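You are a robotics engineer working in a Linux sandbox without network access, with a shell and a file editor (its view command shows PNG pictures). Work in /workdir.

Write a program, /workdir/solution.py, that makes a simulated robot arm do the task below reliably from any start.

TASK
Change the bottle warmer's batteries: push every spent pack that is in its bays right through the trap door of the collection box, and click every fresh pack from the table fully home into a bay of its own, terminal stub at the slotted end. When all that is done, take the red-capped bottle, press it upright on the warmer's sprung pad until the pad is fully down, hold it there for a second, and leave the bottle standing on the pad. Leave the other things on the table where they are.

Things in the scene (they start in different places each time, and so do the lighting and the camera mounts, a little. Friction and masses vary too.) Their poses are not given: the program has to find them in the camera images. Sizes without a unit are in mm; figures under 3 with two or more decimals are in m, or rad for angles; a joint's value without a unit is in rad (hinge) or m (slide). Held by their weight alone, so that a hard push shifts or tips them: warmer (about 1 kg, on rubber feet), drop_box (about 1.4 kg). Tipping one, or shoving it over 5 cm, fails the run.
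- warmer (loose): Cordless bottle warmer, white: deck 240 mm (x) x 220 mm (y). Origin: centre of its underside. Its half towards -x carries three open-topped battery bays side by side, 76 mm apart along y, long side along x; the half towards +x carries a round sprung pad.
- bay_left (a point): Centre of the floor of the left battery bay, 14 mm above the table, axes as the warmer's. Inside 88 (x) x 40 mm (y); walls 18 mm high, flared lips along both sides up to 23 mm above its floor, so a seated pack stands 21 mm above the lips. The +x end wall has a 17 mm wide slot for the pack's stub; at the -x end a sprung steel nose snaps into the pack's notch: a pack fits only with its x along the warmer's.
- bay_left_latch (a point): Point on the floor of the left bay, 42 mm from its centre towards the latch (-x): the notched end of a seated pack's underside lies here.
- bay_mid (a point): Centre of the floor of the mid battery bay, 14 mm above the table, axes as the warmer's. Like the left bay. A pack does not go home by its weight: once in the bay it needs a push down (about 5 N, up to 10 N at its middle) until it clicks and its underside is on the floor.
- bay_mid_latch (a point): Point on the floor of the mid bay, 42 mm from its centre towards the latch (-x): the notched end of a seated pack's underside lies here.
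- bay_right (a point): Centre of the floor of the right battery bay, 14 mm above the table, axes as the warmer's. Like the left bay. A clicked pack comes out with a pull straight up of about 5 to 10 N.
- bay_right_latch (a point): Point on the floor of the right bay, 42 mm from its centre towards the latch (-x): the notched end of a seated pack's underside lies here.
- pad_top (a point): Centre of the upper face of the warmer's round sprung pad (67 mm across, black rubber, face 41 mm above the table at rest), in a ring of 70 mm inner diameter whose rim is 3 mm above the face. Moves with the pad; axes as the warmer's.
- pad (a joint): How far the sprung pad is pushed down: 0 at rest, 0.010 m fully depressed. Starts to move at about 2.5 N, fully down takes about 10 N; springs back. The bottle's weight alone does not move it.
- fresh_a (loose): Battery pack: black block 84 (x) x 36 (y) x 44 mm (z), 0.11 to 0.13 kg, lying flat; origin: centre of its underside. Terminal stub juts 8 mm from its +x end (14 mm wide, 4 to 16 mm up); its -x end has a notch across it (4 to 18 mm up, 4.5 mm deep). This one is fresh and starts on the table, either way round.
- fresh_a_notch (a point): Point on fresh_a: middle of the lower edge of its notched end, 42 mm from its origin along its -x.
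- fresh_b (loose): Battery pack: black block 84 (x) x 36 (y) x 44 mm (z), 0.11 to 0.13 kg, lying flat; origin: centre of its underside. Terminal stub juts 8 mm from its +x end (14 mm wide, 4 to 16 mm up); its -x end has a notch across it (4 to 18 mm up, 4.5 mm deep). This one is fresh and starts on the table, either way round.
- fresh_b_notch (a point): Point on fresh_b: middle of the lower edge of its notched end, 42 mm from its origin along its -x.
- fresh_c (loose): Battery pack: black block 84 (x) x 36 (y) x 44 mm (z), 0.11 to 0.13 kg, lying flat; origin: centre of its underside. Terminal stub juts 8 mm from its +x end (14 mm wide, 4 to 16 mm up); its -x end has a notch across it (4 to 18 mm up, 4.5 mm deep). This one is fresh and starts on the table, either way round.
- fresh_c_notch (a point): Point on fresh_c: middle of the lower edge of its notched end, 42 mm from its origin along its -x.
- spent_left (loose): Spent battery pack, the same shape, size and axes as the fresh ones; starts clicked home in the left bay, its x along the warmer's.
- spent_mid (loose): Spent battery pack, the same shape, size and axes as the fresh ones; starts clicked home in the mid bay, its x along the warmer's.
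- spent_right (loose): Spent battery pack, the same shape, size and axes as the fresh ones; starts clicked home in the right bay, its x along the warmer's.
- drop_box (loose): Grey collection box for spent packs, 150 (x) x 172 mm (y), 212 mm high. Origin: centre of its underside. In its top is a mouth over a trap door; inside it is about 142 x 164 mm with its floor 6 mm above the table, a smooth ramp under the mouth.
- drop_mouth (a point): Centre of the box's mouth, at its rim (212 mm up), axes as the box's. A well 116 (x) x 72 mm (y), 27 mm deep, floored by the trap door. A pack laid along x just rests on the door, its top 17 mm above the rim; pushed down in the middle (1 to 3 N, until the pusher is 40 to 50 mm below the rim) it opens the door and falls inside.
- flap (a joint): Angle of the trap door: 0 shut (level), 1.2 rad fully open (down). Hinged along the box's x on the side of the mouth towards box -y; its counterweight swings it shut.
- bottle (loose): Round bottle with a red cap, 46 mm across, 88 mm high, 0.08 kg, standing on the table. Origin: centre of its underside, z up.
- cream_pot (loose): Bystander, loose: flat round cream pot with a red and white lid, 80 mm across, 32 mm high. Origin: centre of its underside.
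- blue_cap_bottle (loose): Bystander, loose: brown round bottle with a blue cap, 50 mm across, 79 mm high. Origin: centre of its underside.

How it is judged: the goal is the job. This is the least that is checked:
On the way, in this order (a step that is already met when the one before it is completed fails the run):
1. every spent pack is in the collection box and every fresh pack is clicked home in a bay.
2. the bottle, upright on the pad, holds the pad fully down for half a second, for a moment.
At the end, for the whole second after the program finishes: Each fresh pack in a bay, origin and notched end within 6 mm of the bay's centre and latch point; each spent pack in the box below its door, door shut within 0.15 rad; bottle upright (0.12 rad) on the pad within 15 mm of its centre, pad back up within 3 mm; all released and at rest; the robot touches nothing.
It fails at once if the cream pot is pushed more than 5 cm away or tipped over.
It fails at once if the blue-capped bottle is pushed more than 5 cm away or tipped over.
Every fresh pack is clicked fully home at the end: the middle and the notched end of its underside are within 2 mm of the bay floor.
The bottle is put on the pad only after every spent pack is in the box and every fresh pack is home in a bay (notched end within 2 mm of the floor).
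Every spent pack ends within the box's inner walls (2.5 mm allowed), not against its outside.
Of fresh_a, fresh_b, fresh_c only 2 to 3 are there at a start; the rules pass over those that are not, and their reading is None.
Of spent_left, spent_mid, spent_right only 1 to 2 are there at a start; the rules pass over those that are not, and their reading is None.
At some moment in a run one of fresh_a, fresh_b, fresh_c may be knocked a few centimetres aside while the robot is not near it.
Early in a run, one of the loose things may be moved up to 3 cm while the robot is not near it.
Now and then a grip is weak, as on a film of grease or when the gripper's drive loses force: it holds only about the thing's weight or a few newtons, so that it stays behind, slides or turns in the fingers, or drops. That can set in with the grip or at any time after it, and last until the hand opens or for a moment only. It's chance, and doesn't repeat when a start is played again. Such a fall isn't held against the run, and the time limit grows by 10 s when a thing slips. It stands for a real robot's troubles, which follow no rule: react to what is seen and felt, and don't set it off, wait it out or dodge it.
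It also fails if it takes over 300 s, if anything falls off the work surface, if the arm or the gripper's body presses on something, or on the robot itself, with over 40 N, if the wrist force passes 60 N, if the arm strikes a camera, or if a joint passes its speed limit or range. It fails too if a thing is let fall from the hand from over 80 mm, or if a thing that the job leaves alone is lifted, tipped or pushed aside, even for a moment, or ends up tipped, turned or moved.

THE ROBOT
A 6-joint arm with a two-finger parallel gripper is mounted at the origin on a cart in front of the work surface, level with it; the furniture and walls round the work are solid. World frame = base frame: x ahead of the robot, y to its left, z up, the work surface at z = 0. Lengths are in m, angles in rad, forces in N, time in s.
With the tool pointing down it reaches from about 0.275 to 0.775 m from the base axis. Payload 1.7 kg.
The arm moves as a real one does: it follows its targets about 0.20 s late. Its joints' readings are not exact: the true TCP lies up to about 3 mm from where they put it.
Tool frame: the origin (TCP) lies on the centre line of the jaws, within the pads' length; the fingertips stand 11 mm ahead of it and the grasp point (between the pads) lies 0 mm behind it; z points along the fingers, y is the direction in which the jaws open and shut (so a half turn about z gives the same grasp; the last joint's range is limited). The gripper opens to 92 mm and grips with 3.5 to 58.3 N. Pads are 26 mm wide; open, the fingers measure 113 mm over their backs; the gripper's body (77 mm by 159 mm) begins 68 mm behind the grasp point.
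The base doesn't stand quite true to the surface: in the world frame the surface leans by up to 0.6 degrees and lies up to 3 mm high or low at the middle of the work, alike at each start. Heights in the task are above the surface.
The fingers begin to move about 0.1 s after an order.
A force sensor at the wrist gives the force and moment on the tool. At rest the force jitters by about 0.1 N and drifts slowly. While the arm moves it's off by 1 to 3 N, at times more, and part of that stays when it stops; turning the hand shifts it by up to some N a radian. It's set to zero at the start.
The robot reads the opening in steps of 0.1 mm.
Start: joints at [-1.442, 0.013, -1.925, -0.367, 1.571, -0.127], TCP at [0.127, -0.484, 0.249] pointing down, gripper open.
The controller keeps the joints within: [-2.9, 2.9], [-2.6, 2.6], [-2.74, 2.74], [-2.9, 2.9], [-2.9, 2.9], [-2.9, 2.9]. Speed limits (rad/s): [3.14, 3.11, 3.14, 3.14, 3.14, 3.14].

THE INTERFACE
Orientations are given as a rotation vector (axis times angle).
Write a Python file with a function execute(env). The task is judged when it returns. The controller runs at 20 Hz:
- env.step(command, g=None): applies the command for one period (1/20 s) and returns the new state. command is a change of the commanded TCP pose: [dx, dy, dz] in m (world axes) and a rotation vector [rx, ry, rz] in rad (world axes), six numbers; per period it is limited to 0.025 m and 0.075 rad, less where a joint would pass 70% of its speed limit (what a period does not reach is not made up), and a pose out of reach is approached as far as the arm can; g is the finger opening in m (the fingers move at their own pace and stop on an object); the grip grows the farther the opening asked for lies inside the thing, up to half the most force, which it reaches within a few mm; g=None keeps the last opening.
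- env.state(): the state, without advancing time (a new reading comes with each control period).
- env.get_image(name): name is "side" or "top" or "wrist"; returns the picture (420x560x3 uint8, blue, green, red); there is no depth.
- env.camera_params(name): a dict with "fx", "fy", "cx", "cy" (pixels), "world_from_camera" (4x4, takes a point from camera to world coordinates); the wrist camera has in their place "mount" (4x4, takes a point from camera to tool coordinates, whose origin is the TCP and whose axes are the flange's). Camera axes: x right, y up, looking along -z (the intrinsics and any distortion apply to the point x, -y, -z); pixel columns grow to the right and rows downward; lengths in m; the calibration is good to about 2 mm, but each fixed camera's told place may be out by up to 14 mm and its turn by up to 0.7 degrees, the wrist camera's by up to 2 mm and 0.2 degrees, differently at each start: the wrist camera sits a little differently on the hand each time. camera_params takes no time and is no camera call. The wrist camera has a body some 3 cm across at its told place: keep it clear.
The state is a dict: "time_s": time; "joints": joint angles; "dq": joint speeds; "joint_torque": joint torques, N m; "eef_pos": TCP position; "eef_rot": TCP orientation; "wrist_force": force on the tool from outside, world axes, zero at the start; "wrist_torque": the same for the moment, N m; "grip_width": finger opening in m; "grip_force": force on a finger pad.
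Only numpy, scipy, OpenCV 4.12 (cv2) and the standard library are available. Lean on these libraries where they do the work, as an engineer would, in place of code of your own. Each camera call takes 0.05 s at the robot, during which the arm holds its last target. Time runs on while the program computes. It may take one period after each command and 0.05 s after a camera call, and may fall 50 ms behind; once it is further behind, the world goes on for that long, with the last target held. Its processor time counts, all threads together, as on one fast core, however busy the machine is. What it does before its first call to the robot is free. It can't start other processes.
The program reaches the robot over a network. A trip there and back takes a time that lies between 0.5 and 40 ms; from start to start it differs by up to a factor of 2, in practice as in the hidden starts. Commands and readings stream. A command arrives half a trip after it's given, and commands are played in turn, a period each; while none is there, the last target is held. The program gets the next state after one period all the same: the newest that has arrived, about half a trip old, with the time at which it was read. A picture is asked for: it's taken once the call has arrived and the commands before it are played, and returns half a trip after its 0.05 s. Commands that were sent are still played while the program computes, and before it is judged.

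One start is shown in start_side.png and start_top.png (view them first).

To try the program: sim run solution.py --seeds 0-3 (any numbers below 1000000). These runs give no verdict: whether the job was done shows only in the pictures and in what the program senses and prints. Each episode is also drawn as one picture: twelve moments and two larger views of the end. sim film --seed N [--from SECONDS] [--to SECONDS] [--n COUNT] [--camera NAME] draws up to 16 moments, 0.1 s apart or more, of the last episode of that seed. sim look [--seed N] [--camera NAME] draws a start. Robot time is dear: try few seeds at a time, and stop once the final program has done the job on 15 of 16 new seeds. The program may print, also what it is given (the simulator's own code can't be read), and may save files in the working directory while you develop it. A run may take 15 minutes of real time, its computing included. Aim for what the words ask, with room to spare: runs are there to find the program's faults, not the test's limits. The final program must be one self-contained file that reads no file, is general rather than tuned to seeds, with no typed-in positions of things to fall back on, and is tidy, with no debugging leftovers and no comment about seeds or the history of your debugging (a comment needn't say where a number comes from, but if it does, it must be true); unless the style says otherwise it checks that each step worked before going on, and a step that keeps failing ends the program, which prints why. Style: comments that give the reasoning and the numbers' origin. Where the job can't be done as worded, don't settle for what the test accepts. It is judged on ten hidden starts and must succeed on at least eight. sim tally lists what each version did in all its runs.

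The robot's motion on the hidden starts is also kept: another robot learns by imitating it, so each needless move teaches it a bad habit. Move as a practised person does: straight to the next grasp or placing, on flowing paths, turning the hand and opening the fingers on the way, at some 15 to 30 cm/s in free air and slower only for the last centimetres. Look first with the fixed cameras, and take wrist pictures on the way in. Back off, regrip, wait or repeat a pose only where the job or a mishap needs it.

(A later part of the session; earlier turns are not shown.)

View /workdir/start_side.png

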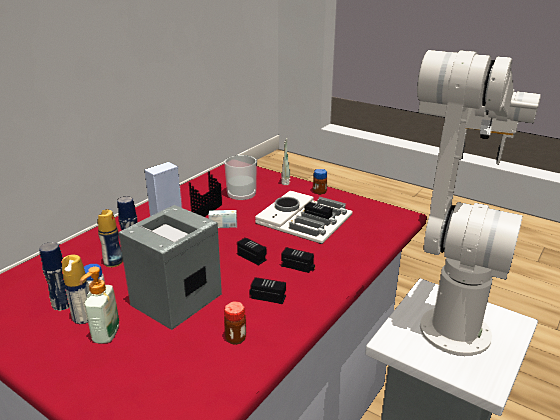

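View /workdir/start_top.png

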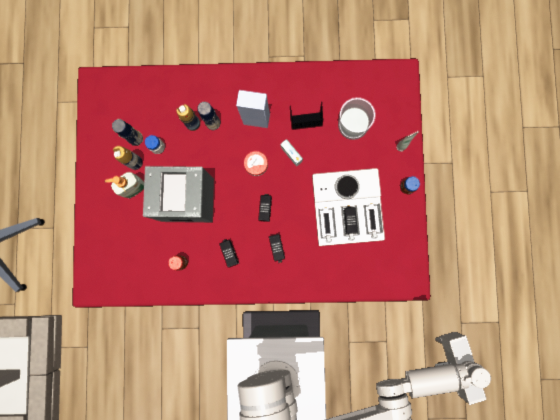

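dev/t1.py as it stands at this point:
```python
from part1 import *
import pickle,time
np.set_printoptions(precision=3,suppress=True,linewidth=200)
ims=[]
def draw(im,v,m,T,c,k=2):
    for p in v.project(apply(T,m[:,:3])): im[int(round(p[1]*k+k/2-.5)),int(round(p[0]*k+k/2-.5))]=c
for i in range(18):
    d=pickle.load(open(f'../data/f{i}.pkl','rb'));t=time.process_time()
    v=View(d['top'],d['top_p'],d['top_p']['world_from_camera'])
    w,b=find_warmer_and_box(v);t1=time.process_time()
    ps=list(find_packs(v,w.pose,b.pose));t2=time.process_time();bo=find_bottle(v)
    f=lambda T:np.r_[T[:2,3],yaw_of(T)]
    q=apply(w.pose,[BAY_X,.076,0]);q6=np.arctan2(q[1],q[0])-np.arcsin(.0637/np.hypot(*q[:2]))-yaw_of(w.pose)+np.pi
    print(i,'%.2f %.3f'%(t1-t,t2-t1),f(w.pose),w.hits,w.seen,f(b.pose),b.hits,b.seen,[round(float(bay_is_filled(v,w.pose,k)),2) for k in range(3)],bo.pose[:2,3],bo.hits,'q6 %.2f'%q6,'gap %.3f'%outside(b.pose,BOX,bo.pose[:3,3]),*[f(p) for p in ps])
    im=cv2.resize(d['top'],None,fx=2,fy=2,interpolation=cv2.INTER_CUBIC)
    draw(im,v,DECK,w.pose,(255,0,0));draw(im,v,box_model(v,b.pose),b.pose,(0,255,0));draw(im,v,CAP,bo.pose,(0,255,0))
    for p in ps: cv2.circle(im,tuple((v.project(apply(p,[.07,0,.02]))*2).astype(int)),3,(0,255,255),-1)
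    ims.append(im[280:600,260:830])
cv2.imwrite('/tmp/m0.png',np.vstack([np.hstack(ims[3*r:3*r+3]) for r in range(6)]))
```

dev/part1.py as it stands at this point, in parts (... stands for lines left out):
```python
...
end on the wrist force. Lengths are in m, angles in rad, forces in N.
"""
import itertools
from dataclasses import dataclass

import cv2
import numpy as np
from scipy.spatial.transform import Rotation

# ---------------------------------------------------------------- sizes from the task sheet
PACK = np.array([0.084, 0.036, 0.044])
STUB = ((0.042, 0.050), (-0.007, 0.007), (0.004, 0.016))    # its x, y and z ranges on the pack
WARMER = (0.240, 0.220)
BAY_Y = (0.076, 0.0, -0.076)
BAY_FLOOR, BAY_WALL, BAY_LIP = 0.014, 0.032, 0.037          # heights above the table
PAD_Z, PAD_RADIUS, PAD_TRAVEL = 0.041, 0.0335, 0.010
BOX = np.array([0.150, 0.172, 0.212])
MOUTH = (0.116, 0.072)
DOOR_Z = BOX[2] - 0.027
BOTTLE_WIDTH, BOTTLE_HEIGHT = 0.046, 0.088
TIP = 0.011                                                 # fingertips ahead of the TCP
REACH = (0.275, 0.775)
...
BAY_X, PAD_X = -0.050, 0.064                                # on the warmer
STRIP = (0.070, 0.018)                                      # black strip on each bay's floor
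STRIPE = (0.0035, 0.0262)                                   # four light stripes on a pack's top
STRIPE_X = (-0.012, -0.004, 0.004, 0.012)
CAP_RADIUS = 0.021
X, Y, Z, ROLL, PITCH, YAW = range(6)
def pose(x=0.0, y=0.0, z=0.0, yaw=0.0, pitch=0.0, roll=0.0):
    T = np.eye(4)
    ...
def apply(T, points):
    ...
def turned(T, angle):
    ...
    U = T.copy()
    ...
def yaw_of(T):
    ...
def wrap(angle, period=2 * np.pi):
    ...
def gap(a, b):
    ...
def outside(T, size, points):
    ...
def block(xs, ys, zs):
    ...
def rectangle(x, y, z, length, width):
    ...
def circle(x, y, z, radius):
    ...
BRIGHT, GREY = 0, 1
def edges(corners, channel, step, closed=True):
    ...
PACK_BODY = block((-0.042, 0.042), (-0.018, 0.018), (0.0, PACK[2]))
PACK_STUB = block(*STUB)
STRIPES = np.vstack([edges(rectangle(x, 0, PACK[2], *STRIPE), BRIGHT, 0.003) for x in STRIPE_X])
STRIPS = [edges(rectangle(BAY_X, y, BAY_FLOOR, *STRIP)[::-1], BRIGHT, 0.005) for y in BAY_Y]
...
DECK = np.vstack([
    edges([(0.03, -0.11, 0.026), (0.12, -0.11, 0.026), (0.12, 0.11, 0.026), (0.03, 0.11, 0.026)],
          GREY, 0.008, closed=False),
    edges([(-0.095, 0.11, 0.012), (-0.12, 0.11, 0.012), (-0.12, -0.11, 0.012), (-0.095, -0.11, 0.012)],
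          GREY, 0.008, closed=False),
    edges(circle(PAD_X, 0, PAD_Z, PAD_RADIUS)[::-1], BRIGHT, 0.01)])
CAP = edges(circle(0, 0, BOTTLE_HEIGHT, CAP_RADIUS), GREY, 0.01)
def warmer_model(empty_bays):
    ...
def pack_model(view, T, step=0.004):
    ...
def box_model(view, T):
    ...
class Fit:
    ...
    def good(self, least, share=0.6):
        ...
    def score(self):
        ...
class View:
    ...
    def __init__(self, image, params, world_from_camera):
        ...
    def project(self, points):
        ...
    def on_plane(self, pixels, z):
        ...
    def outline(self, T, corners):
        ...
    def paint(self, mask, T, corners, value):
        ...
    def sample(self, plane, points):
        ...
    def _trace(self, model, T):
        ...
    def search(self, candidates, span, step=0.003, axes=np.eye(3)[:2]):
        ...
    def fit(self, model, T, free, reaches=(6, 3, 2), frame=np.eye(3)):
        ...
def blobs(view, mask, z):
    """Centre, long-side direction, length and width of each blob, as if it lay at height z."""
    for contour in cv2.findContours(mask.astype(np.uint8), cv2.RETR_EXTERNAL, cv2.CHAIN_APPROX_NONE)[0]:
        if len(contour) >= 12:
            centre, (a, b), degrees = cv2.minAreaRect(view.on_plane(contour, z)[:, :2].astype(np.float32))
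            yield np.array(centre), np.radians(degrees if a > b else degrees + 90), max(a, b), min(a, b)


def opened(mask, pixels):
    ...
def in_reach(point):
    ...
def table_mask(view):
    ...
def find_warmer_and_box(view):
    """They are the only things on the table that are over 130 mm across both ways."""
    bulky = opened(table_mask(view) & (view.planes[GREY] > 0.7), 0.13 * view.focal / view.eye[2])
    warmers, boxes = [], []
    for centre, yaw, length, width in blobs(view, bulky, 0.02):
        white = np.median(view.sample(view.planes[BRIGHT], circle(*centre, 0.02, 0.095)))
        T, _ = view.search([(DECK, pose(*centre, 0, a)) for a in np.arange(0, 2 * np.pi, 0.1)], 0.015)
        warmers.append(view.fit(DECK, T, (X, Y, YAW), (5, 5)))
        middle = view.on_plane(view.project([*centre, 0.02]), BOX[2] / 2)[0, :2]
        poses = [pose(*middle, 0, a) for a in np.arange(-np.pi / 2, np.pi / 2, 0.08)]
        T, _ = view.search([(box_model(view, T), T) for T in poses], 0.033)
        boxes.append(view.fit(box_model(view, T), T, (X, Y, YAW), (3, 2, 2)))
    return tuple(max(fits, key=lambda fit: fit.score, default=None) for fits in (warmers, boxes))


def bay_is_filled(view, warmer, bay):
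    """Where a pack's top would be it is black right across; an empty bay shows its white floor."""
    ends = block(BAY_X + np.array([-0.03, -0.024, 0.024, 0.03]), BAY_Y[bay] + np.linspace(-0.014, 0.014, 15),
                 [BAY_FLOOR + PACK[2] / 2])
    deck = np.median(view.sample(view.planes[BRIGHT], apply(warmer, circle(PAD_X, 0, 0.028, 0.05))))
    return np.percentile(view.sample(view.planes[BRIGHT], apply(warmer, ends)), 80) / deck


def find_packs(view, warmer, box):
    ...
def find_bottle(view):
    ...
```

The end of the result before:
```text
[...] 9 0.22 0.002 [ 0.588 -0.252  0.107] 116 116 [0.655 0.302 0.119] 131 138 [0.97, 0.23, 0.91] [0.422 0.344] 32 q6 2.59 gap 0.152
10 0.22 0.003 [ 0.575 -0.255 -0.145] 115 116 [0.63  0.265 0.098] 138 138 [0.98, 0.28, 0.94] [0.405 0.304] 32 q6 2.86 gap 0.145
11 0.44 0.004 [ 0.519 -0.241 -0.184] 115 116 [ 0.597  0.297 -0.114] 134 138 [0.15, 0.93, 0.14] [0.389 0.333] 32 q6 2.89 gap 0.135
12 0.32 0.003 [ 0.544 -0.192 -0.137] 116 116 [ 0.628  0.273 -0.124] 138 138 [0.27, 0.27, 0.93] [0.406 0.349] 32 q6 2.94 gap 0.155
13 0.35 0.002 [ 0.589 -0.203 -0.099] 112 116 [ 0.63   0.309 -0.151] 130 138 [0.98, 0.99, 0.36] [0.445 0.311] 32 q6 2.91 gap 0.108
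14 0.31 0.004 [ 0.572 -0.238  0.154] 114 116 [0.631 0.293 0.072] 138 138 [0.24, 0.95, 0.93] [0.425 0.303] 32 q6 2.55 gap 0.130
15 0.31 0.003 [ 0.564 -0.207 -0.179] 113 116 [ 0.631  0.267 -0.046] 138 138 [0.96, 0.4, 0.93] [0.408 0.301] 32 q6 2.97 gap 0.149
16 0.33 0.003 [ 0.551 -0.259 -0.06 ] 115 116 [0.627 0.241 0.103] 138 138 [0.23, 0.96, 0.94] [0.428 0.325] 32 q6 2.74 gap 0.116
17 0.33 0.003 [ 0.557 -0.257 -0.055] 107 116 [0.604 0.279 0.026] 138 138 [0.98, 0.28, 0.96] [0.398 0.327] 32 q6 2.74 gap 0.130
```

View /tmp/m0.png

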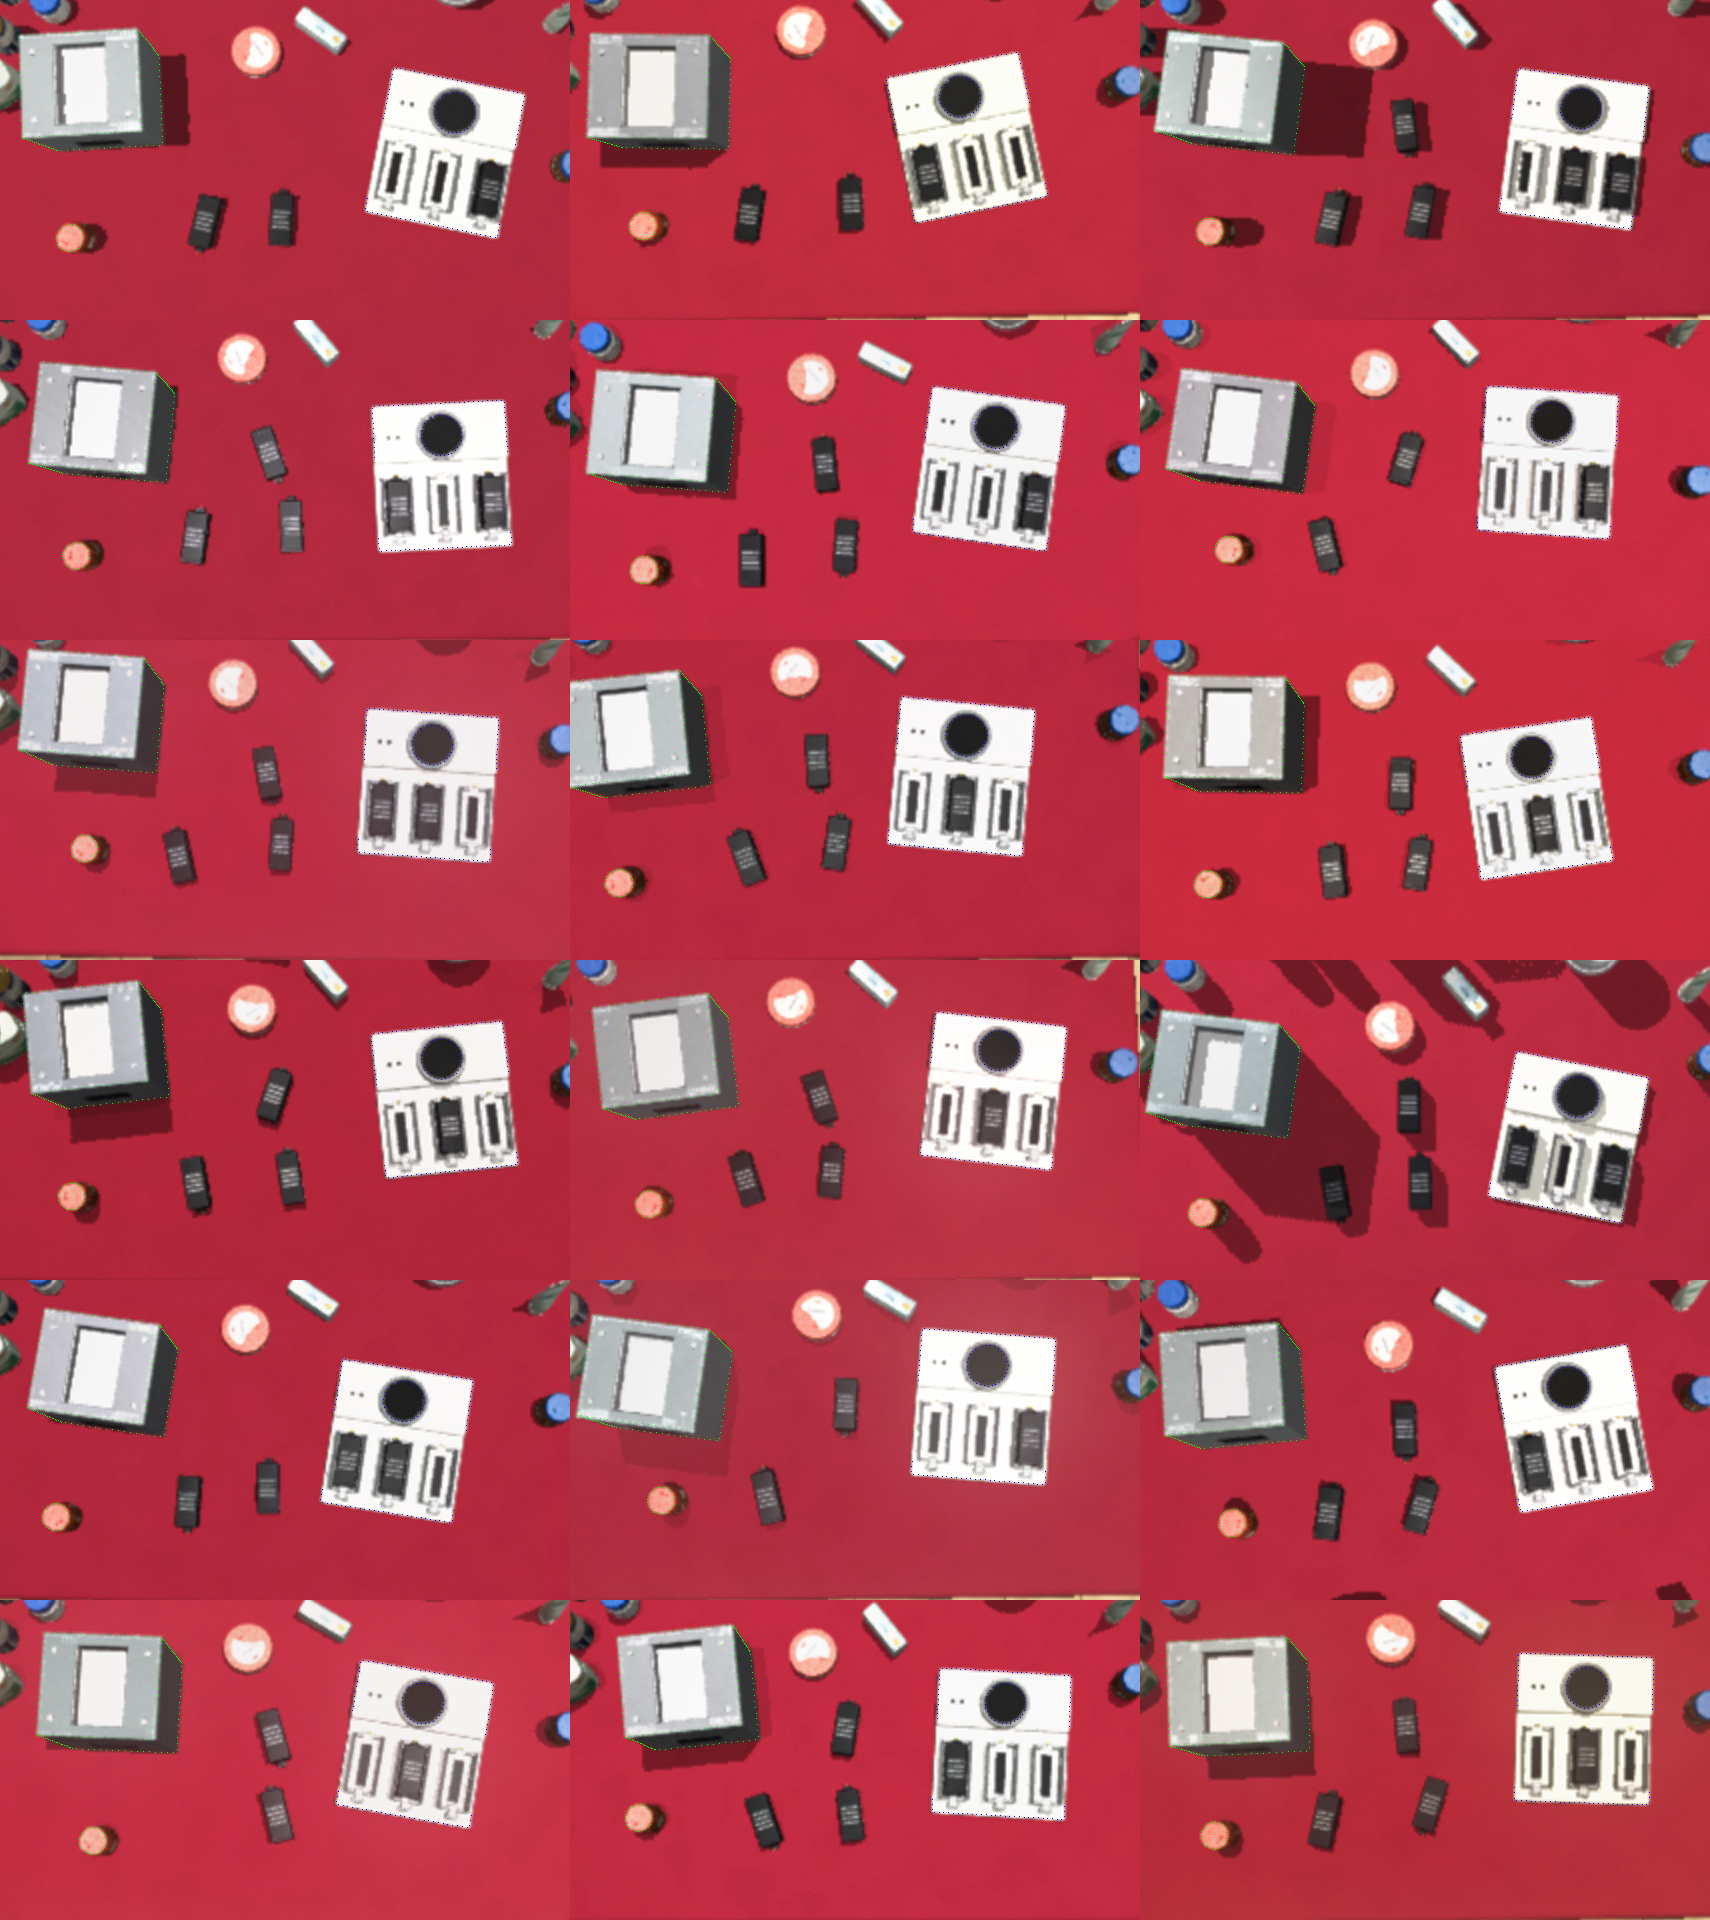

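```bash
cd /workdir/dev; python3 - <<'E'
s=open('part1.py').read()
s=s.replace("""    for contour in cv2.findContours(mask.astype(np.uint8), cv2.RETR_EXTERNAL, cv2.CHAIN_APPROX_NONE)[0]:
        if len(contour) >= 12:
""","""    contours, tree = cv2.findContours(mask.astype(np.uint8), cv2.RETR_CCOMP, cv2.CHAIN_APPROX_NONE)
    for i, contour in enumerate(contours):
        if len(contour) >= 12 and tree[0, i, 3] < 0:        # neither a speck nor a hole
""")
s=s.replace("80) / deck","80) < 0.55 * deck")
s=s.replace("        white = np.median(view.sample(view.planes[BRIGHT], circle(*centre, 0.02, 0.095)))\n","")
s=s.replace("from scipy.spatial.transform","from scipy.optimize import linear_sum_assignment\nfrom scipy.spatial import ConvexHull\nfrom scipy.spatial.transform")
open('part1.py','w').write(s)
E
OMP_NUM_THREADS=1 python3 t1.py | cut -d'q' -f2
cat > part2.py <<'E'


# ================================================================ the arm
DT = 0.05
CRUISE, RISE, DESCENT, CAREFUL, PRESS = 0.28, 0.16, 0.12, 0.05, 0.012    # m/s
TURN = 1.3                  # rad/s; the controller allows 1.5
BLEND = np.hanning(11)[1:-1] / np.hanning(11).sum()     # rounds every corner over 0.45 s
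SHOULDER_OFFSET = 0.0637    # the arm's plane passes this far beside the base axis (from the start pose)
WRIST_LIMIT = 2.84          # the last joint stops at 2.9
PICTURE_AGE = 0.055         # a picture shows the arm this long before the state that follows it (measured)
SQUEEZE = 0.012             # asking this much less than a thing's width gives the full grip
COLLISION = 38.0            # wrist force that no step of the job needs


class Mishap(Exception):
    """A step did not work."""


class Dropped(Mishap):
    """The thing in the hand is gone."""


def tool(q):
    """Tool pose for q = x, y, z, yaw, pitch; at zero yaw and pitch it points down, camera ahead."""
    return pose(*q, roll=np.pi)


def raised(q, height):
    return q + (0, 0, height, 0, 0)


def wrist_can(q):
    """With the tool down, the last joint's angle is the first joint's minus the hand's yaw."""
    first = np.arctan2(q[1], q[0]) - np.arcsin(SHOULDER_OFFSET / np.hypot(q[0], q[1]))
    return abs(first - q[3]) < WRIST_LIMIT


def hand_at(T, near):
    """The q of tool pose T, with the whole turns of yaw that lie nearest to `near`."""
    yaw = np.arctan2(T[0, 1], -T[1, 1])
    pitch = np.arctan2(-T[2, 0], -T[2, 2])
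    return np.r_[T[:3, 3], near + wrap(yaw - near), pitch]


class Arm:
    """Streams a queue of small pose changes. Moves overlap in the queue, so paths flow."""

    def __init__(self, env):
        self.env, self.state = env, env.state()
        self.q = hand_at(self.measured(), 0.0) * (1, 1, 1, 1, 0)
        self.queue = np.zeros((0, 5))
        self.busy = 0.0             # periods until the last planned line ends, its rounding aside
        self.opening = None
        self.gripped = None         # width of the thing in the hand
        self.wrist = env.camera_params('wrist')

    def measured(self, state=None):
        state = state or self.state
        T = pose(*state['eef_pos'])
        T[:3, :3] = Rotation.from_rotvec(state['eef_rot']).as_matrix()
        return T

    @property
    def position(self):
        return self.state['eef_pos']

    @property
    def goal(self):
        return self.q + self.queue.sum(0)

    def _add(self, change, start, periods):
        done = np.clip((np.arange(np.ceil(start + periods) + 1) - start) / periods, 0, 1)
        shares = np.convolve(np.diff(done), BLEND)
        self.queue = np.pad(self.queue, ((0, max(0, len(shares) - len(self.queue))), (0, 0)))
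        self.queue[:len(shares)] += np.outer(shares, change)
        self.busy = max(self.busy, start + periods)

    @staticmethod
    def _periods(change, speed):
        return max(np.linalg.norm(change[:3]) / speed, np.linalg.norm(change[3:]) / TURN, 1e-3) / DT

    def line(self, q, speed):
        """Append a straight move to the plan."""
        change = q - self.goal
        self._add(change, self.busy, self._periods(change, speed))

    def steer(self, q):
        """Bend the move under way so that it ends at q."""
        change = q - self.goal
        self._add(change, 0, 1.5 * self._periods(change, DESCENT) + 1)

    def halt(self):
        self.queue, self.busy = self.queue[:0], 0.0

    def step(self):
        change = self.queue[0] if len(self.queue) else np.zeros(5)
        self.queue, self.busy = self.queue[1:], max(0.0, self.busy - 1)
        turn = Rotation.from_matrix(tool(self.q + change)[:3, :3] @ tool(self.q)[:3, :3].T)
        self.q = self.q + change
        self.state = self.env.step(np.r_[change[:3], turn.as_rotvec()], self.opening)
        if self.gripped and self.state['grip_width'] < self.gripped - 0.012:
            self.gripped = None
            raise Dropped('it slipped out of the fingers')

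    def run(self, until=lambda: False):
        """Play the plan; True if `until` came true first, with the rest of the plan still queued."""
        while len(self.queue):
            if until():
                return True
            self.step()
            if np.linalg.norm(self.state['wrist_force']) > COLLISION:
                self.yield_to_contact()
                raise Mishap('the hand ran into something')
        return until()

    def wait(self, seconds, until=lambda: False):
        for _ in range(round(seconds / DT)):
            if until():
                return True
            self.step()
        return until()

    def yield_to_contact(self):
        """The target runs ahead of the arm; take it back to where the arm is."""
        self.halt()
        self.queue = np.r_[self.position - self.q[:3], 0, 0][None]
        self.step()

    def close_on(self, width):
        """Shut the fingers until they have stopped; returns the width they hold."""
        self.opening = width - SQUEEZE
        widths = []

        def stopped():
            widths.append(self.state['grip_width'])
            return len(widths) > 5 and widths[-3] - widths[-1] < 3e-4

        self.wait(1.5, stopped)
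        return widths[-1]

    def release(self, opening):
        held, self.gripped, self.opening = self.state['grip_width'], None, opening
        if not self.wait(1.5, lambda: self.state['grip_width'] > min(held + 0.004, opening - 0.001)):
            raise Mishap('the fingers do not open')

    def look(self):
        """A wrist picture, posed where the moving arm was when it was taken, the hand masked out."""
        before = self.env.state()
        image = self.env.get_image('wrist')
        self.state = self.env.state()
        back = PICTURE_AGE / max(self.state['time_s'] - before['time_s'], PICTURE_AGE)
        T, earlier = self.measured(), self.measured(before)
        turn = Rotation.from_matrix(T[:3, :3].T @ earlier[:3, :3]).as_rotvec()
        T[:3, :3] = T[:3, :3] @ Rotation.from_rotvec(back * turn).as_matrix()
        T[:3, 3] += back * (earlier[:3, 3] - T[:3, 3])
        view = View(image, self.wrist, T @ self.wrist['mount'])
        view.tool = T
        # The fingers, their carriages and the rail, as the wrist pictures show them, plus 1 mm.
        half = (before['grip_width'], self.state['grip_width'])
        inner, outer = min(half) / 2 - 0.001, max(half) / 2
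        for side in (-1, 1):
            view.paint(view.clear, T, np.vstack([
                block((-0.014, 0.014), (side * inner, side * (outer + 0.010)), [TIP + 0.002]),
                block((-0.016, 0.016), (side * inner, side * (outer + 0.014)), [-0.068])]), 0)
            view.paint(view.clear, T, block((-0.02, 0.016), (side * inner, side * (outer + 0.05)), [-0.068]), 0)
        view.paint(view.clear, T, block((-0.03, 0.008), (-0.1, 0.1), [-0.068]), 0)
        return view

    def overhead(self):
        params = self.env.camera_params('top')
        view = View(self.env.get_image('top'), params, params['world_from_camera'])
        self.state = self.env.state()
        return view
E
cat > part3.py <<'E'


# ================================================================ the job
PACK_GRIP = PACK[2] - 0.014 + TIP       # tips 14 mm down the pack: 7 mm above the lips when it is home
BOTTLE_GRIP = BOTTLE_HEIGHT - 0.020 + TIP
CARRY = 0.080                           # underside of a carried thing: 22 mm above a seated pack
MARGIN = 0.022
EMPTY, SPENT, FRESH = 'empty', 'spent', 'fresh'


@dataclass(eq=False)
class Pack:
    pose: np.ndarray
    kind: str


class Job:
    def __init__(self, env):
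        self.arm = Arm(env)
        view = self.arm.overhead()
        warmer, box = find_warmer_and_box(view)
        bottle = find_bottle(view)
        self.warmer, self.box, self.bottle = warmer.pose, box.pose, bottle.pose
        self.bays = [SPENT if bay_is_filled(view, self.warmer, i) else EMPTY for i in range(3)]
        self.loose = [Pack(T, FRESH) for T in find_packs(view, self.warmer, self.box)]
        self.held = None        # pose of the thing in the hand, in the tool frame
        self.say(f'bays {self.bays}, {len(self.loose)} fresh packs')

    def say(self, text):
        print(f"{self.arm.state['time_s']:5.1f} s  {text}")

    def bay(self, i):
        return self.warmer @ pose(BAY_X, BAY_Y[i], BAY_FLOOR)

    # ------------------------------------------------------------ looking
    def survey(self):
        view = self.arm.overhead()
        found = list(find_packs(view, self.warmer, self.box))
        if found and self.loose:
            gaps = np.array([[gap(pack.pose[:, 3], T[:, 3]) for T in found] for pack in self.loose])
            for i, j in zip(*linear_sum_assignment(gaps)):
                if gaps[i, j] < 0.08:
                    self.loose[i].pose = found[j]
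        bottle = find_bottle(view)
        if bottle and bottle.good(20):
            self.bottle = bottle.pose

    def see_warmer(self, view, rough):
        model = warmer_model([i for i in range(3) if self.bays[i] == EMPTY])
        T = self.warmer
        if rough:
            T, _ = view.search([(model[::2], turned(T, a)) for a in (-0.08, -0.04, 0, 0.04, 0.08)], 0.048)
            T = view.fit(model, T, (X, Y, YAW), (6,)).pose
        fit = view.fit(model, T, (X, Y, Z, YAW), (4, 3, 2))
        dbg('warmer',rough,fit)
        if fit.good(25):
            self.warmer = fit.pose
        return fit.good(25)

    def see_box(self, view, rough):
        T = self.box
        if rough:
            T, _ = view.search([(box_model(view, U), U) for U in (turned(T, a) for a in (-0.08, 0, 0.08))], 0.052, 0.004)
        fit = view.fit(box_model(view, T), T, (X, Y, Z, YAW), (10, 6, 4))
        dbg('box',rough,fit)
        if fit.good(20, 0.5):
            self.box = fit.pose
        return fit.good(20, 0.5)

    def see_pack(self, view, pack, rough):
        T = pack.pose
        if rough:
            poses = [turned(T, a) for a in np.arange(-0.6, 0.61, 0.15)]
            T, _ = view.search([(pack_model(view, U, 0.008), U) for U in poses], 0.056, 0.004)
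            T = view.fit(pack_model(view, T), T, (X, Y, YAW), (8, 4)).pose
        fits = [view.fit(np.vstack([pack_model(view, U, 0.002), STRIPES]), U, (X, Y, Z, YAW), (4, 3, 2))
                for U in (T, turned(T, np.pi))]
        fit = max(fits, key=lambda fit: fit.score)
        dbg('pack',rough,*fits)
        if fit.good(80):
            pack.pose = fit.pose
        return fit.good(80)

    def see_bottle(self, view, rough):
        T = self.bottle
        if rough:
            T, _ = view.search([(CAP, T)], 0.051)
        fit = view.fit(CAP, T, (X, Y), (8, 5, 5))
        dbg('bottle',rough,fit)
        if fit.good(12):
            self.bottle = fit.pose
        return fit.good(12)

    def see_held_pack(self, view):
        fit = view.fit(STRIPES, view.tool @ self.held, (X, Y, Z, PITCH), (6, 4, 3, 3, 2), view.tool[:3, :3])
        if fit.good(40):
            self.held = np.linalg.inv(view.tool) @ fit.pose
        dbg('held',0,Fit(pose(roll=np.pi)@self.held,fit.hits,fit.seen))
        view.paint(view.clear, view.tool @ self.held, block((-0.044, 0.052), (-0.02, 0.02), (0, PACK[2])), 0)
        return fit.good(40)

    # ------------------------------------------------------------ moving
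    def travel(self, q, hang):
        """Plan the shortest way to q that keeps what hangs `hang` below the TCP over everything."""
        start = self.arm.goal
        s = np.linspace(0, 1, 41)
        path = start + s[:, None] * (q - start)
        to_box = outside(self.box, BOX, path[:, :3])
        floor = np.select([to_box < 0.06, to_box < 0.11], [BOX[2] + hang + MARGIN, BOX[2] - 0.068 + MARGIN], 0)
        near_bottle = np.linalg.norm(path[:, :2] - self.bottle[:2, 3], axis=1) < 0.08
        floor = np.maximum(floor, near_bottle * (BOTTLE_HEIGHT + hang + MARGIN) * (hang < BOTTLE_GRIP))
        path[1:-1, 2] = np.maximum(path[:, 2], floor)[1:-1]
        # A string pulled taut over that profile is its convex hull.
        taut = ConvexHull(np.vstack([np.c_[s, path[:, 2]], (0.5, -1)])).vertices
        for i in sorted(taut)[1:-1]:
            self.arm.line(path[i], CRUISE)

    def approach(self, target, see, hover, gate, hang, opening=None):
        arm = self.arm
        self.travel(raised(target(), hover), hang)
        arm.line(raised(target(), gate), DESCENT)
        arm.run(lambda: gap(arm.position, arm.goal) < 0.06 and abs(arm.q[3] - arm.goal[3]) < 0.2 and arm.position[2] < arm.goal[2]+0.13)
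        seen = see(arm.look(), True)
        arm.steer(raised(target(), gate))
        arm.run(lambda: arm.busy == 0)
        for _ in range(4):
            seen = see(arm.look(), not seen)
            change = raised(target(), gate) - arm.goal
            dbg('change',0,change*1e3)
            arm.steer(raised(target(), gate))
            if seen and np.hypot(*change[:2]) < 0.005 and abs(change[3]) < 0.06:
                return
            arm.run()
        raise Mishap('the wrist camera does not find it')

    def grip(self, q, thing, width):
        arm = self.arm
        arm.line(q, 0.08)
        arm.run()
        held = arm.close_on(width)
        dbg('width',0,held,arm.state['grip_force'])
        if abs(held - width) > 0.006:
            raise Mishap('the fingers closed on nothing')
        arm.gripped = held
        self.held = np.linalg.inv(arm.measured()) @ thing

    def press(self, q, speed, force, zero):
        arm = self.arm
        arm.line(q, speed)
        felt = lambda: arm.state['wrist_force'][2] - zero > force
        hit = arm.run(felt) or arm.wait(0.2, felt)
        if hit:
            arm.halt()
        return hit

    def grasp_options(self, T, height):
        here = self.arm.goal[3]
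        yaw = here + wrap(yaw_of(T) - here, np.pi)
        options = [np.r_[T[:3, 3] + (0, 0, height), yaw + k * np.pi, 0] for k in range(-2, 3)]
        return sorted(filter(wrist_can, options), key=lambda q: abs(q[3] - here))

    def hand_for(self, T, held):
        """The q that puts the held thing at T, or None if the last joint does not turn that far."""
        return next((q for q in (hand_at(T @ np.linalg.inv(held), near) for near in (0, -np.pi, np.pi)) if wrist_can(q)), None)

    # ------------------------------------------------------------ steps
    def pull_spent(self, i):
        arm = self.arm
        arm.opening = 0.056
        yaw = self.grasp_options(self.bay(i), PACK_GRIP)[0][3]
        target = lambda: np.r_[apply(self.bay(i), (0, 0, PACK_GRIP)), yaw + wrap(yaw_of(self.warmer) - yaw, np.pi), 0]
        self.approach(target, self.see_warmer, 0.075, 0.032, TIP)
        self.grip(target(), self.bay(i), PACK[1])
        self.see_held_pack(arm.look())
        self.survey()
        arm.line(raised(arm.goal, 0.012), 0.03)
        arm.line(raised(arm.goal, CARRY - BAY_FLOOR - 0.012), RISE)
        self.bays[i] = EMPTY

    def bin_pack(self):
        arm = self.arm
        def door():
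            return self.box @ pose(z=DOOR_Z + 0.002)
        def see(view, rough):
            self.see_held_pack(view)
            return self.see_box(view, rough)
        yaw = self.grasp_options(door(), 0)[0][3]
        target = lambda: np.r_[apply(door(), (0, 0, PACK_GRIP)), yaw + wrap(yaw_of(self.box) - yaw, np.pi), 0]
        self.approach(target, see, 0.05, 0.036, PACK_GRIP)
        arm.line(target(), 0.07)
        arm.run()
        arm.wait(0.1)
        arm.release(0.044)
        arm.line(raised(arm.goal, 0.024), DESCENT)
        arm.run()
        arm.opening = 0.0
        arm.wait(1.0, lambda: arm.state['grip_width'] < 0.015)
        zero = arm.state['wrist_force'][2]
        q = arm.goal
        q[2] = self.box[2, 3] + BOX[2] - 0.050 + TIP
        hit = self.press(q, 0.07, 12, zero)
        self.say(f'pushed, hit {hit}')
        arm.line(raised(q, 0.075), RISE)
        arm.run(lambda: arm.busy == 0)

    def choose_fresh(self):
        packs = [pack for pack in self.loose if pack.kind == FRESH]
        bays = [i for i in range(3) if self.bays[i] != FRESH]
        cost, grasp = np.full((len(packs), len(bays)), 100.0), {}
        for (a, pack), (b, i) in itertools.product(enumerate(packs), enumerate(bays)):
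            options = self.grasp_options(pack.pose, PACK_GRIP)
            grasp[a, b] = options[0]
            for q in options:
                place = self.hand_for(self.bay(i), np.linalg.inv(tool(q)) @ pack.pose)
                if place is not None:
                    turn = abs(q[3] - self.arm.goal[3]) + abs(place[3] - q[3]) + gap(q, place)
                    if turn < cost[a, b]:
                        cost[a, b], grasp[a, b] = turn, q
        pairs = [(a, b) for a, b in zip(*linear_sum_assignment(cost)) if self.bays[bays[b]] == EMPTY]
        a, b = min(pairs, key=lambda pair: gap(grasp[pair], self.arm.goal))
        return packs[a], grasp[a, b][3], bays[b]

    def pick_pack(self, pack, yaw):
        arm = self.arm
        target = lambda: np.r_[apply(pack.pose, (0, 0, PACK_GRIP)), yaw + wrap(yaw_of(pack.pose) - yaw, np.pi), 0]
        arm.opening = 0.060
        self.approach(target, lambda view, rough: self.see_pack(view, pack, rough), 0.08, 0.034, TIP)
        self.grip(target(), pack.pose, PACK[1])
        self.see_held_pack(arm.look())
        self.loose.remove(pack)
        arm.line(raised(arm.goal, CARRY - 0.01), RISE)

    def seat_pack(self, i):
        arm = self.arm
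        def see(view, rough):
            self.see_held_pack(view)
            return self.see_warmer(view, rough)
        yaw = self.hand_for(self.bay(i), self.held)[3]
        target = lambda: hand_at(self.bay(i) @ np.linalg.inv(self.held), yaw)
        self.approach(target, see, CARRY - BAY_FLOOR, 0.036, PACK_GRIP)
        home = target()
        zero = arm.state['wrist_force'][2]
        arm.line(raised(home, 0.022), 0.04)
        hit = self.press(raised(home, -0.004), PRESS, 16, zero)
        arm.wait(0.3)
        self.say(f'seat hit {hit} dz {(arm.position[2]-home[2])*1e3:.1f} F {arm.state["wrist_force"]}')
        view = arm.look()
        self.see_held_pack(view)
        arm.yield_to_contact()
        arm.release(0.056)
        self.survey()
        self.bays[i] = FRESH
        arm.line(raised(arm.goal, 0.045), RISE)

    def warm_bottle(self):
        arm = self.arm
        arm.opening = 0.070
        target = lambda: np.r_[self.bottle[:3, 3] + (0, 0, BOTTLE_GRIP), 0, 0]
        self.approach(target, self.see_bottle, 0.085, 0.04, TIP)
        self.grip(target(), self.bottle, 0.044)
        arm.look()
        arm.line(raised(arm.goal, CARRY - 0.01), RISE)
        target = lambda: np.r_[apply(self.warmer, (PAD_X, 0, PAD_Z + BOTTLE_GRIP)), 0, 0]
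        self.approach(target, self.see_warmer, 0.045, 0.025, BOTTLE_GRIP)
        rest = target()
        zero = arm.state['wrist_force'][2]
        arm.line(raised(rest, 0.0), 0.04)
        hit = self.press(raised(rest, -0.016), PRESS, 16, zero)
        arm.wait(1.2)
        self.say(f'pad hit {hit} dz {(arm.position[2]-rest[2])*1e3:.1f} F {arm.state["wrist_force"]}')
        arm.line(rest, 0.03)
        arm.run()
        arm.release(0.070)
        arm.line(raised(rest, 0.06), DESCENT)
        arm.run()
        arm.look()

    def run(self):
        while SPENT in self.bays or self.loose:
            if SPENT in self.bays:
                self.pull_spent(min((i for i in range(3) if self.bays[i] == SPENT), key=lambda i: gap(self.bay(i)[:, 3], self.arm.goal)))
                self.bin_pack()
            if self.loose:
                pack, yaw, i = self.choose_fresh()
                self.pick_pack(pack, yaw)
                self.seat_pack(i)
        self.warm_bottle()


def dbg(name, rough, *a):
    np.set_printoptions(precision=1, suppress=True, linewidth=200)
    print('     ', name, int(rough), *[f"{f.pose[:3,3]*1e3} {Rotation.from_matrix(f.pose[:3,:3]).as_euler('ZYX',True)} {f.hits}/{f.seen}" if isinstance(f, Fit) else f for f in a])


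def execute(env):
    Job(env).run()
E
cat > rec.py <<'E'


import pickle as _pk, time as _tm
class _Rec:
    def __init__(s, env): s.env=env; s.log=[]; s.pics=[]; s.cmd=np.zeros(6); s.hook=None
    def state(s): return s.env.state()
    def camera_params(s,n): return s.env.camera_params(n)
    def step(s,c,g=None):
        if s.hook: g=s.hook(s,g)
        st=s.env.step(c,g); s.cmd=s.cmd+c; s.log.append((s.cmd,g,st)); return st
    def get_image(s,n):
        a=s.env.state(); im=s.env.get_image(n); s.pics.append((n,a,s.env.state(),im)); return im
_execute=execute
def execute(env):
    r=_Rec(env); r.hook=globals().get('HOOK')
    try: _execute(r)
    finally:
        r.get_image('top'); r.get_image('side')
        n='/workdir/data/r_%d.pkl'%(_tm.time()*1000%1e8)
        _pk.dump((r.log,r.pics,{c:env.camera_params(c) for c in('top','side','wrist')}),open(n,'wb')); print(n)
E
cat part1.py part2.py part3.py rec.py > ../try.py; cd ..; time sim run try.py --seeds 0
```

```text
6 2.91 gap 0.146 [0.454 0.134 2.881] [ 0.459  0.01  -0.047]
6 2.59 gap 0.127 [ 0.426  0.171 -0.192] [0.441 0.007 0.049]
6 2.87 gap 0.141 [ 0.451  0.154 -0.256] [ 0.458  0.007 -0.174] [ 0.602  0.028 -3.002]
6 2.59 gap 0.132 [ 0.437  0.132 -0.16 ] [ 0.454 -0.025  0.019] [ 0.575  0.01  -2.817]
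6 2.93 gap 0.134 [0.43  0.156 0.004] [0.448 0.005 3.067] [0.58  0.033 0.143]
6 2.87 gap 0.106 [ 0.44   0.155 -2.88 ] [ 0.579  0.019 -0.261]
6 2.73 gap 0.137 [0.429 0.149 0.266] [ 0.454 -0.019 -0.009] [ 0.57   0.008 -2.889]
6 2.89 gap 0.142 [0.441 0.141 0.382] [ 0.463 -0.004 -0.149] [ 0.594  0.026 -3.051]
6 2.63 gap 0.155 [0.435 0.13  0.114] [ 0.443 -0.01  -0.17 ] [0.575 0.015 3.119]
6 2.59 gap 0.152 [ 0.445  0.158 -2.949] [0.456 0.002 0.188] [ 0.592  0.03  -0.237]
6 2.86 gap 0.145 [0.441 0.159 0.319] [ 0.448  0.019 -0.08 ] [ 0.571  0.033 -2.81 ]
6 2.89 gap 0.135 [ 0.425  0.136 -2.942] [ 0.442 -0.     0.056] [0.566 0.02  0.092]
6 2.94 gap 0.155 [0.435 0.151 3.126] [0.462 0.02  0.069]
6 2.91 gap 0.108 [0.447 0.153 0.222] [0.596 0.022 3.117]
6 2.55 gap 0.130 [ 0.439  0.162 -0.118] [ 0.447  0.013 -0.26 ] [ 0.572  0.037 -3.081]
6 2.97 gap 0.149 [0.448 0.019 0.27 ] [ 0.575  0.023 -2.85 ]
6 2.74 gap 0.116 [ 0.425  0.135 -2.777] [ 0.433 -0.007  0.146] [ 0.577  0.    -0.095]
6 2.74 gap 0.130 [ 0.418  0.165 -0.251] [ 0.44  -0.004  2.818] [0.568 0.032 0.125]
seed 0: stopped at 36.97 s: the program stopped with an error, or used up its computing time (36.97 s, 0.25 s of it while the program computed)
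  peaks (forces smoothed over 0.04 s; joint_speed as a share of its limit): {'wrist_N': 32.51, 'joint_speed': 0.36}
  printed:
    Traceback (most recent call last):
      File "/workdir/try.py", line 826, in execute
        try: _execute(r)
             ~~~~~~~~^^^
      File "/workdir/try.py", line 810, in execute
        Job(env).run()
        ~~~~~~~~~~~~^^
      File "/workdir/try.py", line 801, in run
        self.warm_bottle()
        ~~~~~~~~~~~~~~~~^^
      File "/workdir/try.py", line 773, in warm_bottle
        self.approach(target, self.see_bottle, 0.085, 0.04, TIP)
        ~~~~~~~~~~~~~^^^^^^^^^^^^^^^^^^^^^^^^^^^^^^^^^^^^^^^^^^^
      File "/workdir/try.py", line 648, in approach
        raise Mishap('the wrist camera does not find it')
    program.Mishap: the wrist camera does not find it
      0.1 s  bays ['empty', 'empty', 'spent'], 2 fresh packs
          warmer 1 [ 560.2 -261.6    4.3] [-11.6   0.    0. ] 87/97
          warmer 0 [ 561.4 -260.7    2.7] [-11.5   0.    0. ] 103/110
          change 0 [ 1.3  0.7 -1.6  2.   0. ]
          width 0 0.035805000000000003 29.13923889398575
          held 0 [  0.5  -0.1 -41.4] [0.  0.2 0. ] 80/80
          held 0 [  0.5  -0.1 -41.4] [0.  0.2 0. ] 7/56
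          box 1 [643.  293.7  -2.7] [3.8 0.  0. ] 37/41
          held 0 [  0.5  -0.1 -41.4] [0.  0.2 0. ] 13/56
          box 0 [643.4 294.6  -2.3] [3.8 0.  0. ] 40/43
          change 0 [0.4 0.9 0.4 0.2 0. ]
     11.5 s  pushed, hit False
          pack 1 [443.8 128.5 -10.1] [167.4   0.    0. ] 165/188 [443.4 128.4 -11.2] [-12.8   0.    0. ] 164/198
          pack 0 [445.5 130.3  -7.1] [166.7   0.    0. ] 211/244 [445.5 130.3  -7.2] [-13.3   0.    0. ] 211/256
          change 0 [  1.8   1.8   2.9 -11.1   0. ]
          width 0 0.035910000000000004 29.132054150104523
          held 0 [  1.3  -0.2 -36.7] [180.   -0.2   0. ] 80/80
          held 0 [  1.6  -0.2 -36.3] [180.   0.   0.] 80/80
          warmer 1 [ 561.3 -259.1    1. ] [-10.8   0.    0. ] 71/105
          held 0 [  1.5  -0.2 -36.4] [180.  -0.   0.] 80/80
          warmer 0 [ 561.1 -260.7    2. ] [-11.3   0.    0. ] 70/96
          change 0 [-0.2 -1.2  1.1 -9.4 -1.4]
     21.1 s  seat hit True dz 5.7 F [-4.8  6.  30.4]
          held 0 [  5.6   0.6 -41.8] [180.    6.7   0. ] 67/80
          pack 1 [448.2   8.5  -7.9] [-3.6  0.   0. ] 204/240 [448.1   8.5  -8. ] [176.4   0.    0. ] 199/230
          pack 0 [447.7   7.2  -8.1] [-3.5  0.   0. ] 240/256 [447.7   7.2  -8.1] [176.5   0.    0. ] 227/244
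          change 0 [-0.4 -1.3 -0.2  2.7 -0. ]
          width 0 0.035910000000000004 29.124160408973694
          held 0 [  1.4  -0.1 -35.5] [0.  0.5 0. ] 80/80
          held 0 [  1.4  -0.1 -35.5] [0.  0.6 0. ] 80/80
          warmer 1 [ 560.9 -258.7    2.7] [-11.1   0.    0. ] 37/45
          held 0 [  1.8  -0.1 -35.2] [0.  0.2 0. ] 80/80
          warmer 0 [ 561.8 -258.9    4.2] [-10.8   0.    0. ] 44/55
          change 0 [ 0.2 -0.4  1.2  5.4  6.1]
     31.4 s  seat hit False dz -2.4 F [-5.   1.2 10.5]
          held 0 [  1.8  -0.1 -35. ] [0.  0.3 0. ] 80/80
          bottle 1 [421.6 331.    0. ] [0. 0. 0.] 15/21
          bottle 0 [421.7 332.4   0. ] [0. 0. 0.] 16/32
          change 0 [ 0.  0. -0.  0.  0.]
          bottle 1 [421.4 333.2   0. ] [0. 0. 0.] 13/32
          change 0 [-0. -0.  0.  0.  0.]
          bottle 1 [421.3 333.1   0. ] [0. 0. 0.] 12/32
          change 0 [-0. -0.  0.  0.  0.]
          bottle 1 [421.6 332.    0. ] [0. 0. 0.] 9/32
          change 0 [-0. -0.  0.  0.  0.]
    /workdir/data/r_19431108.pkl
seed 0 drawn, picture: /workdir/pics/film_20_0.png
1 run

real	1m8.391s
user	0m0.033s
sys	0m0.014s
```

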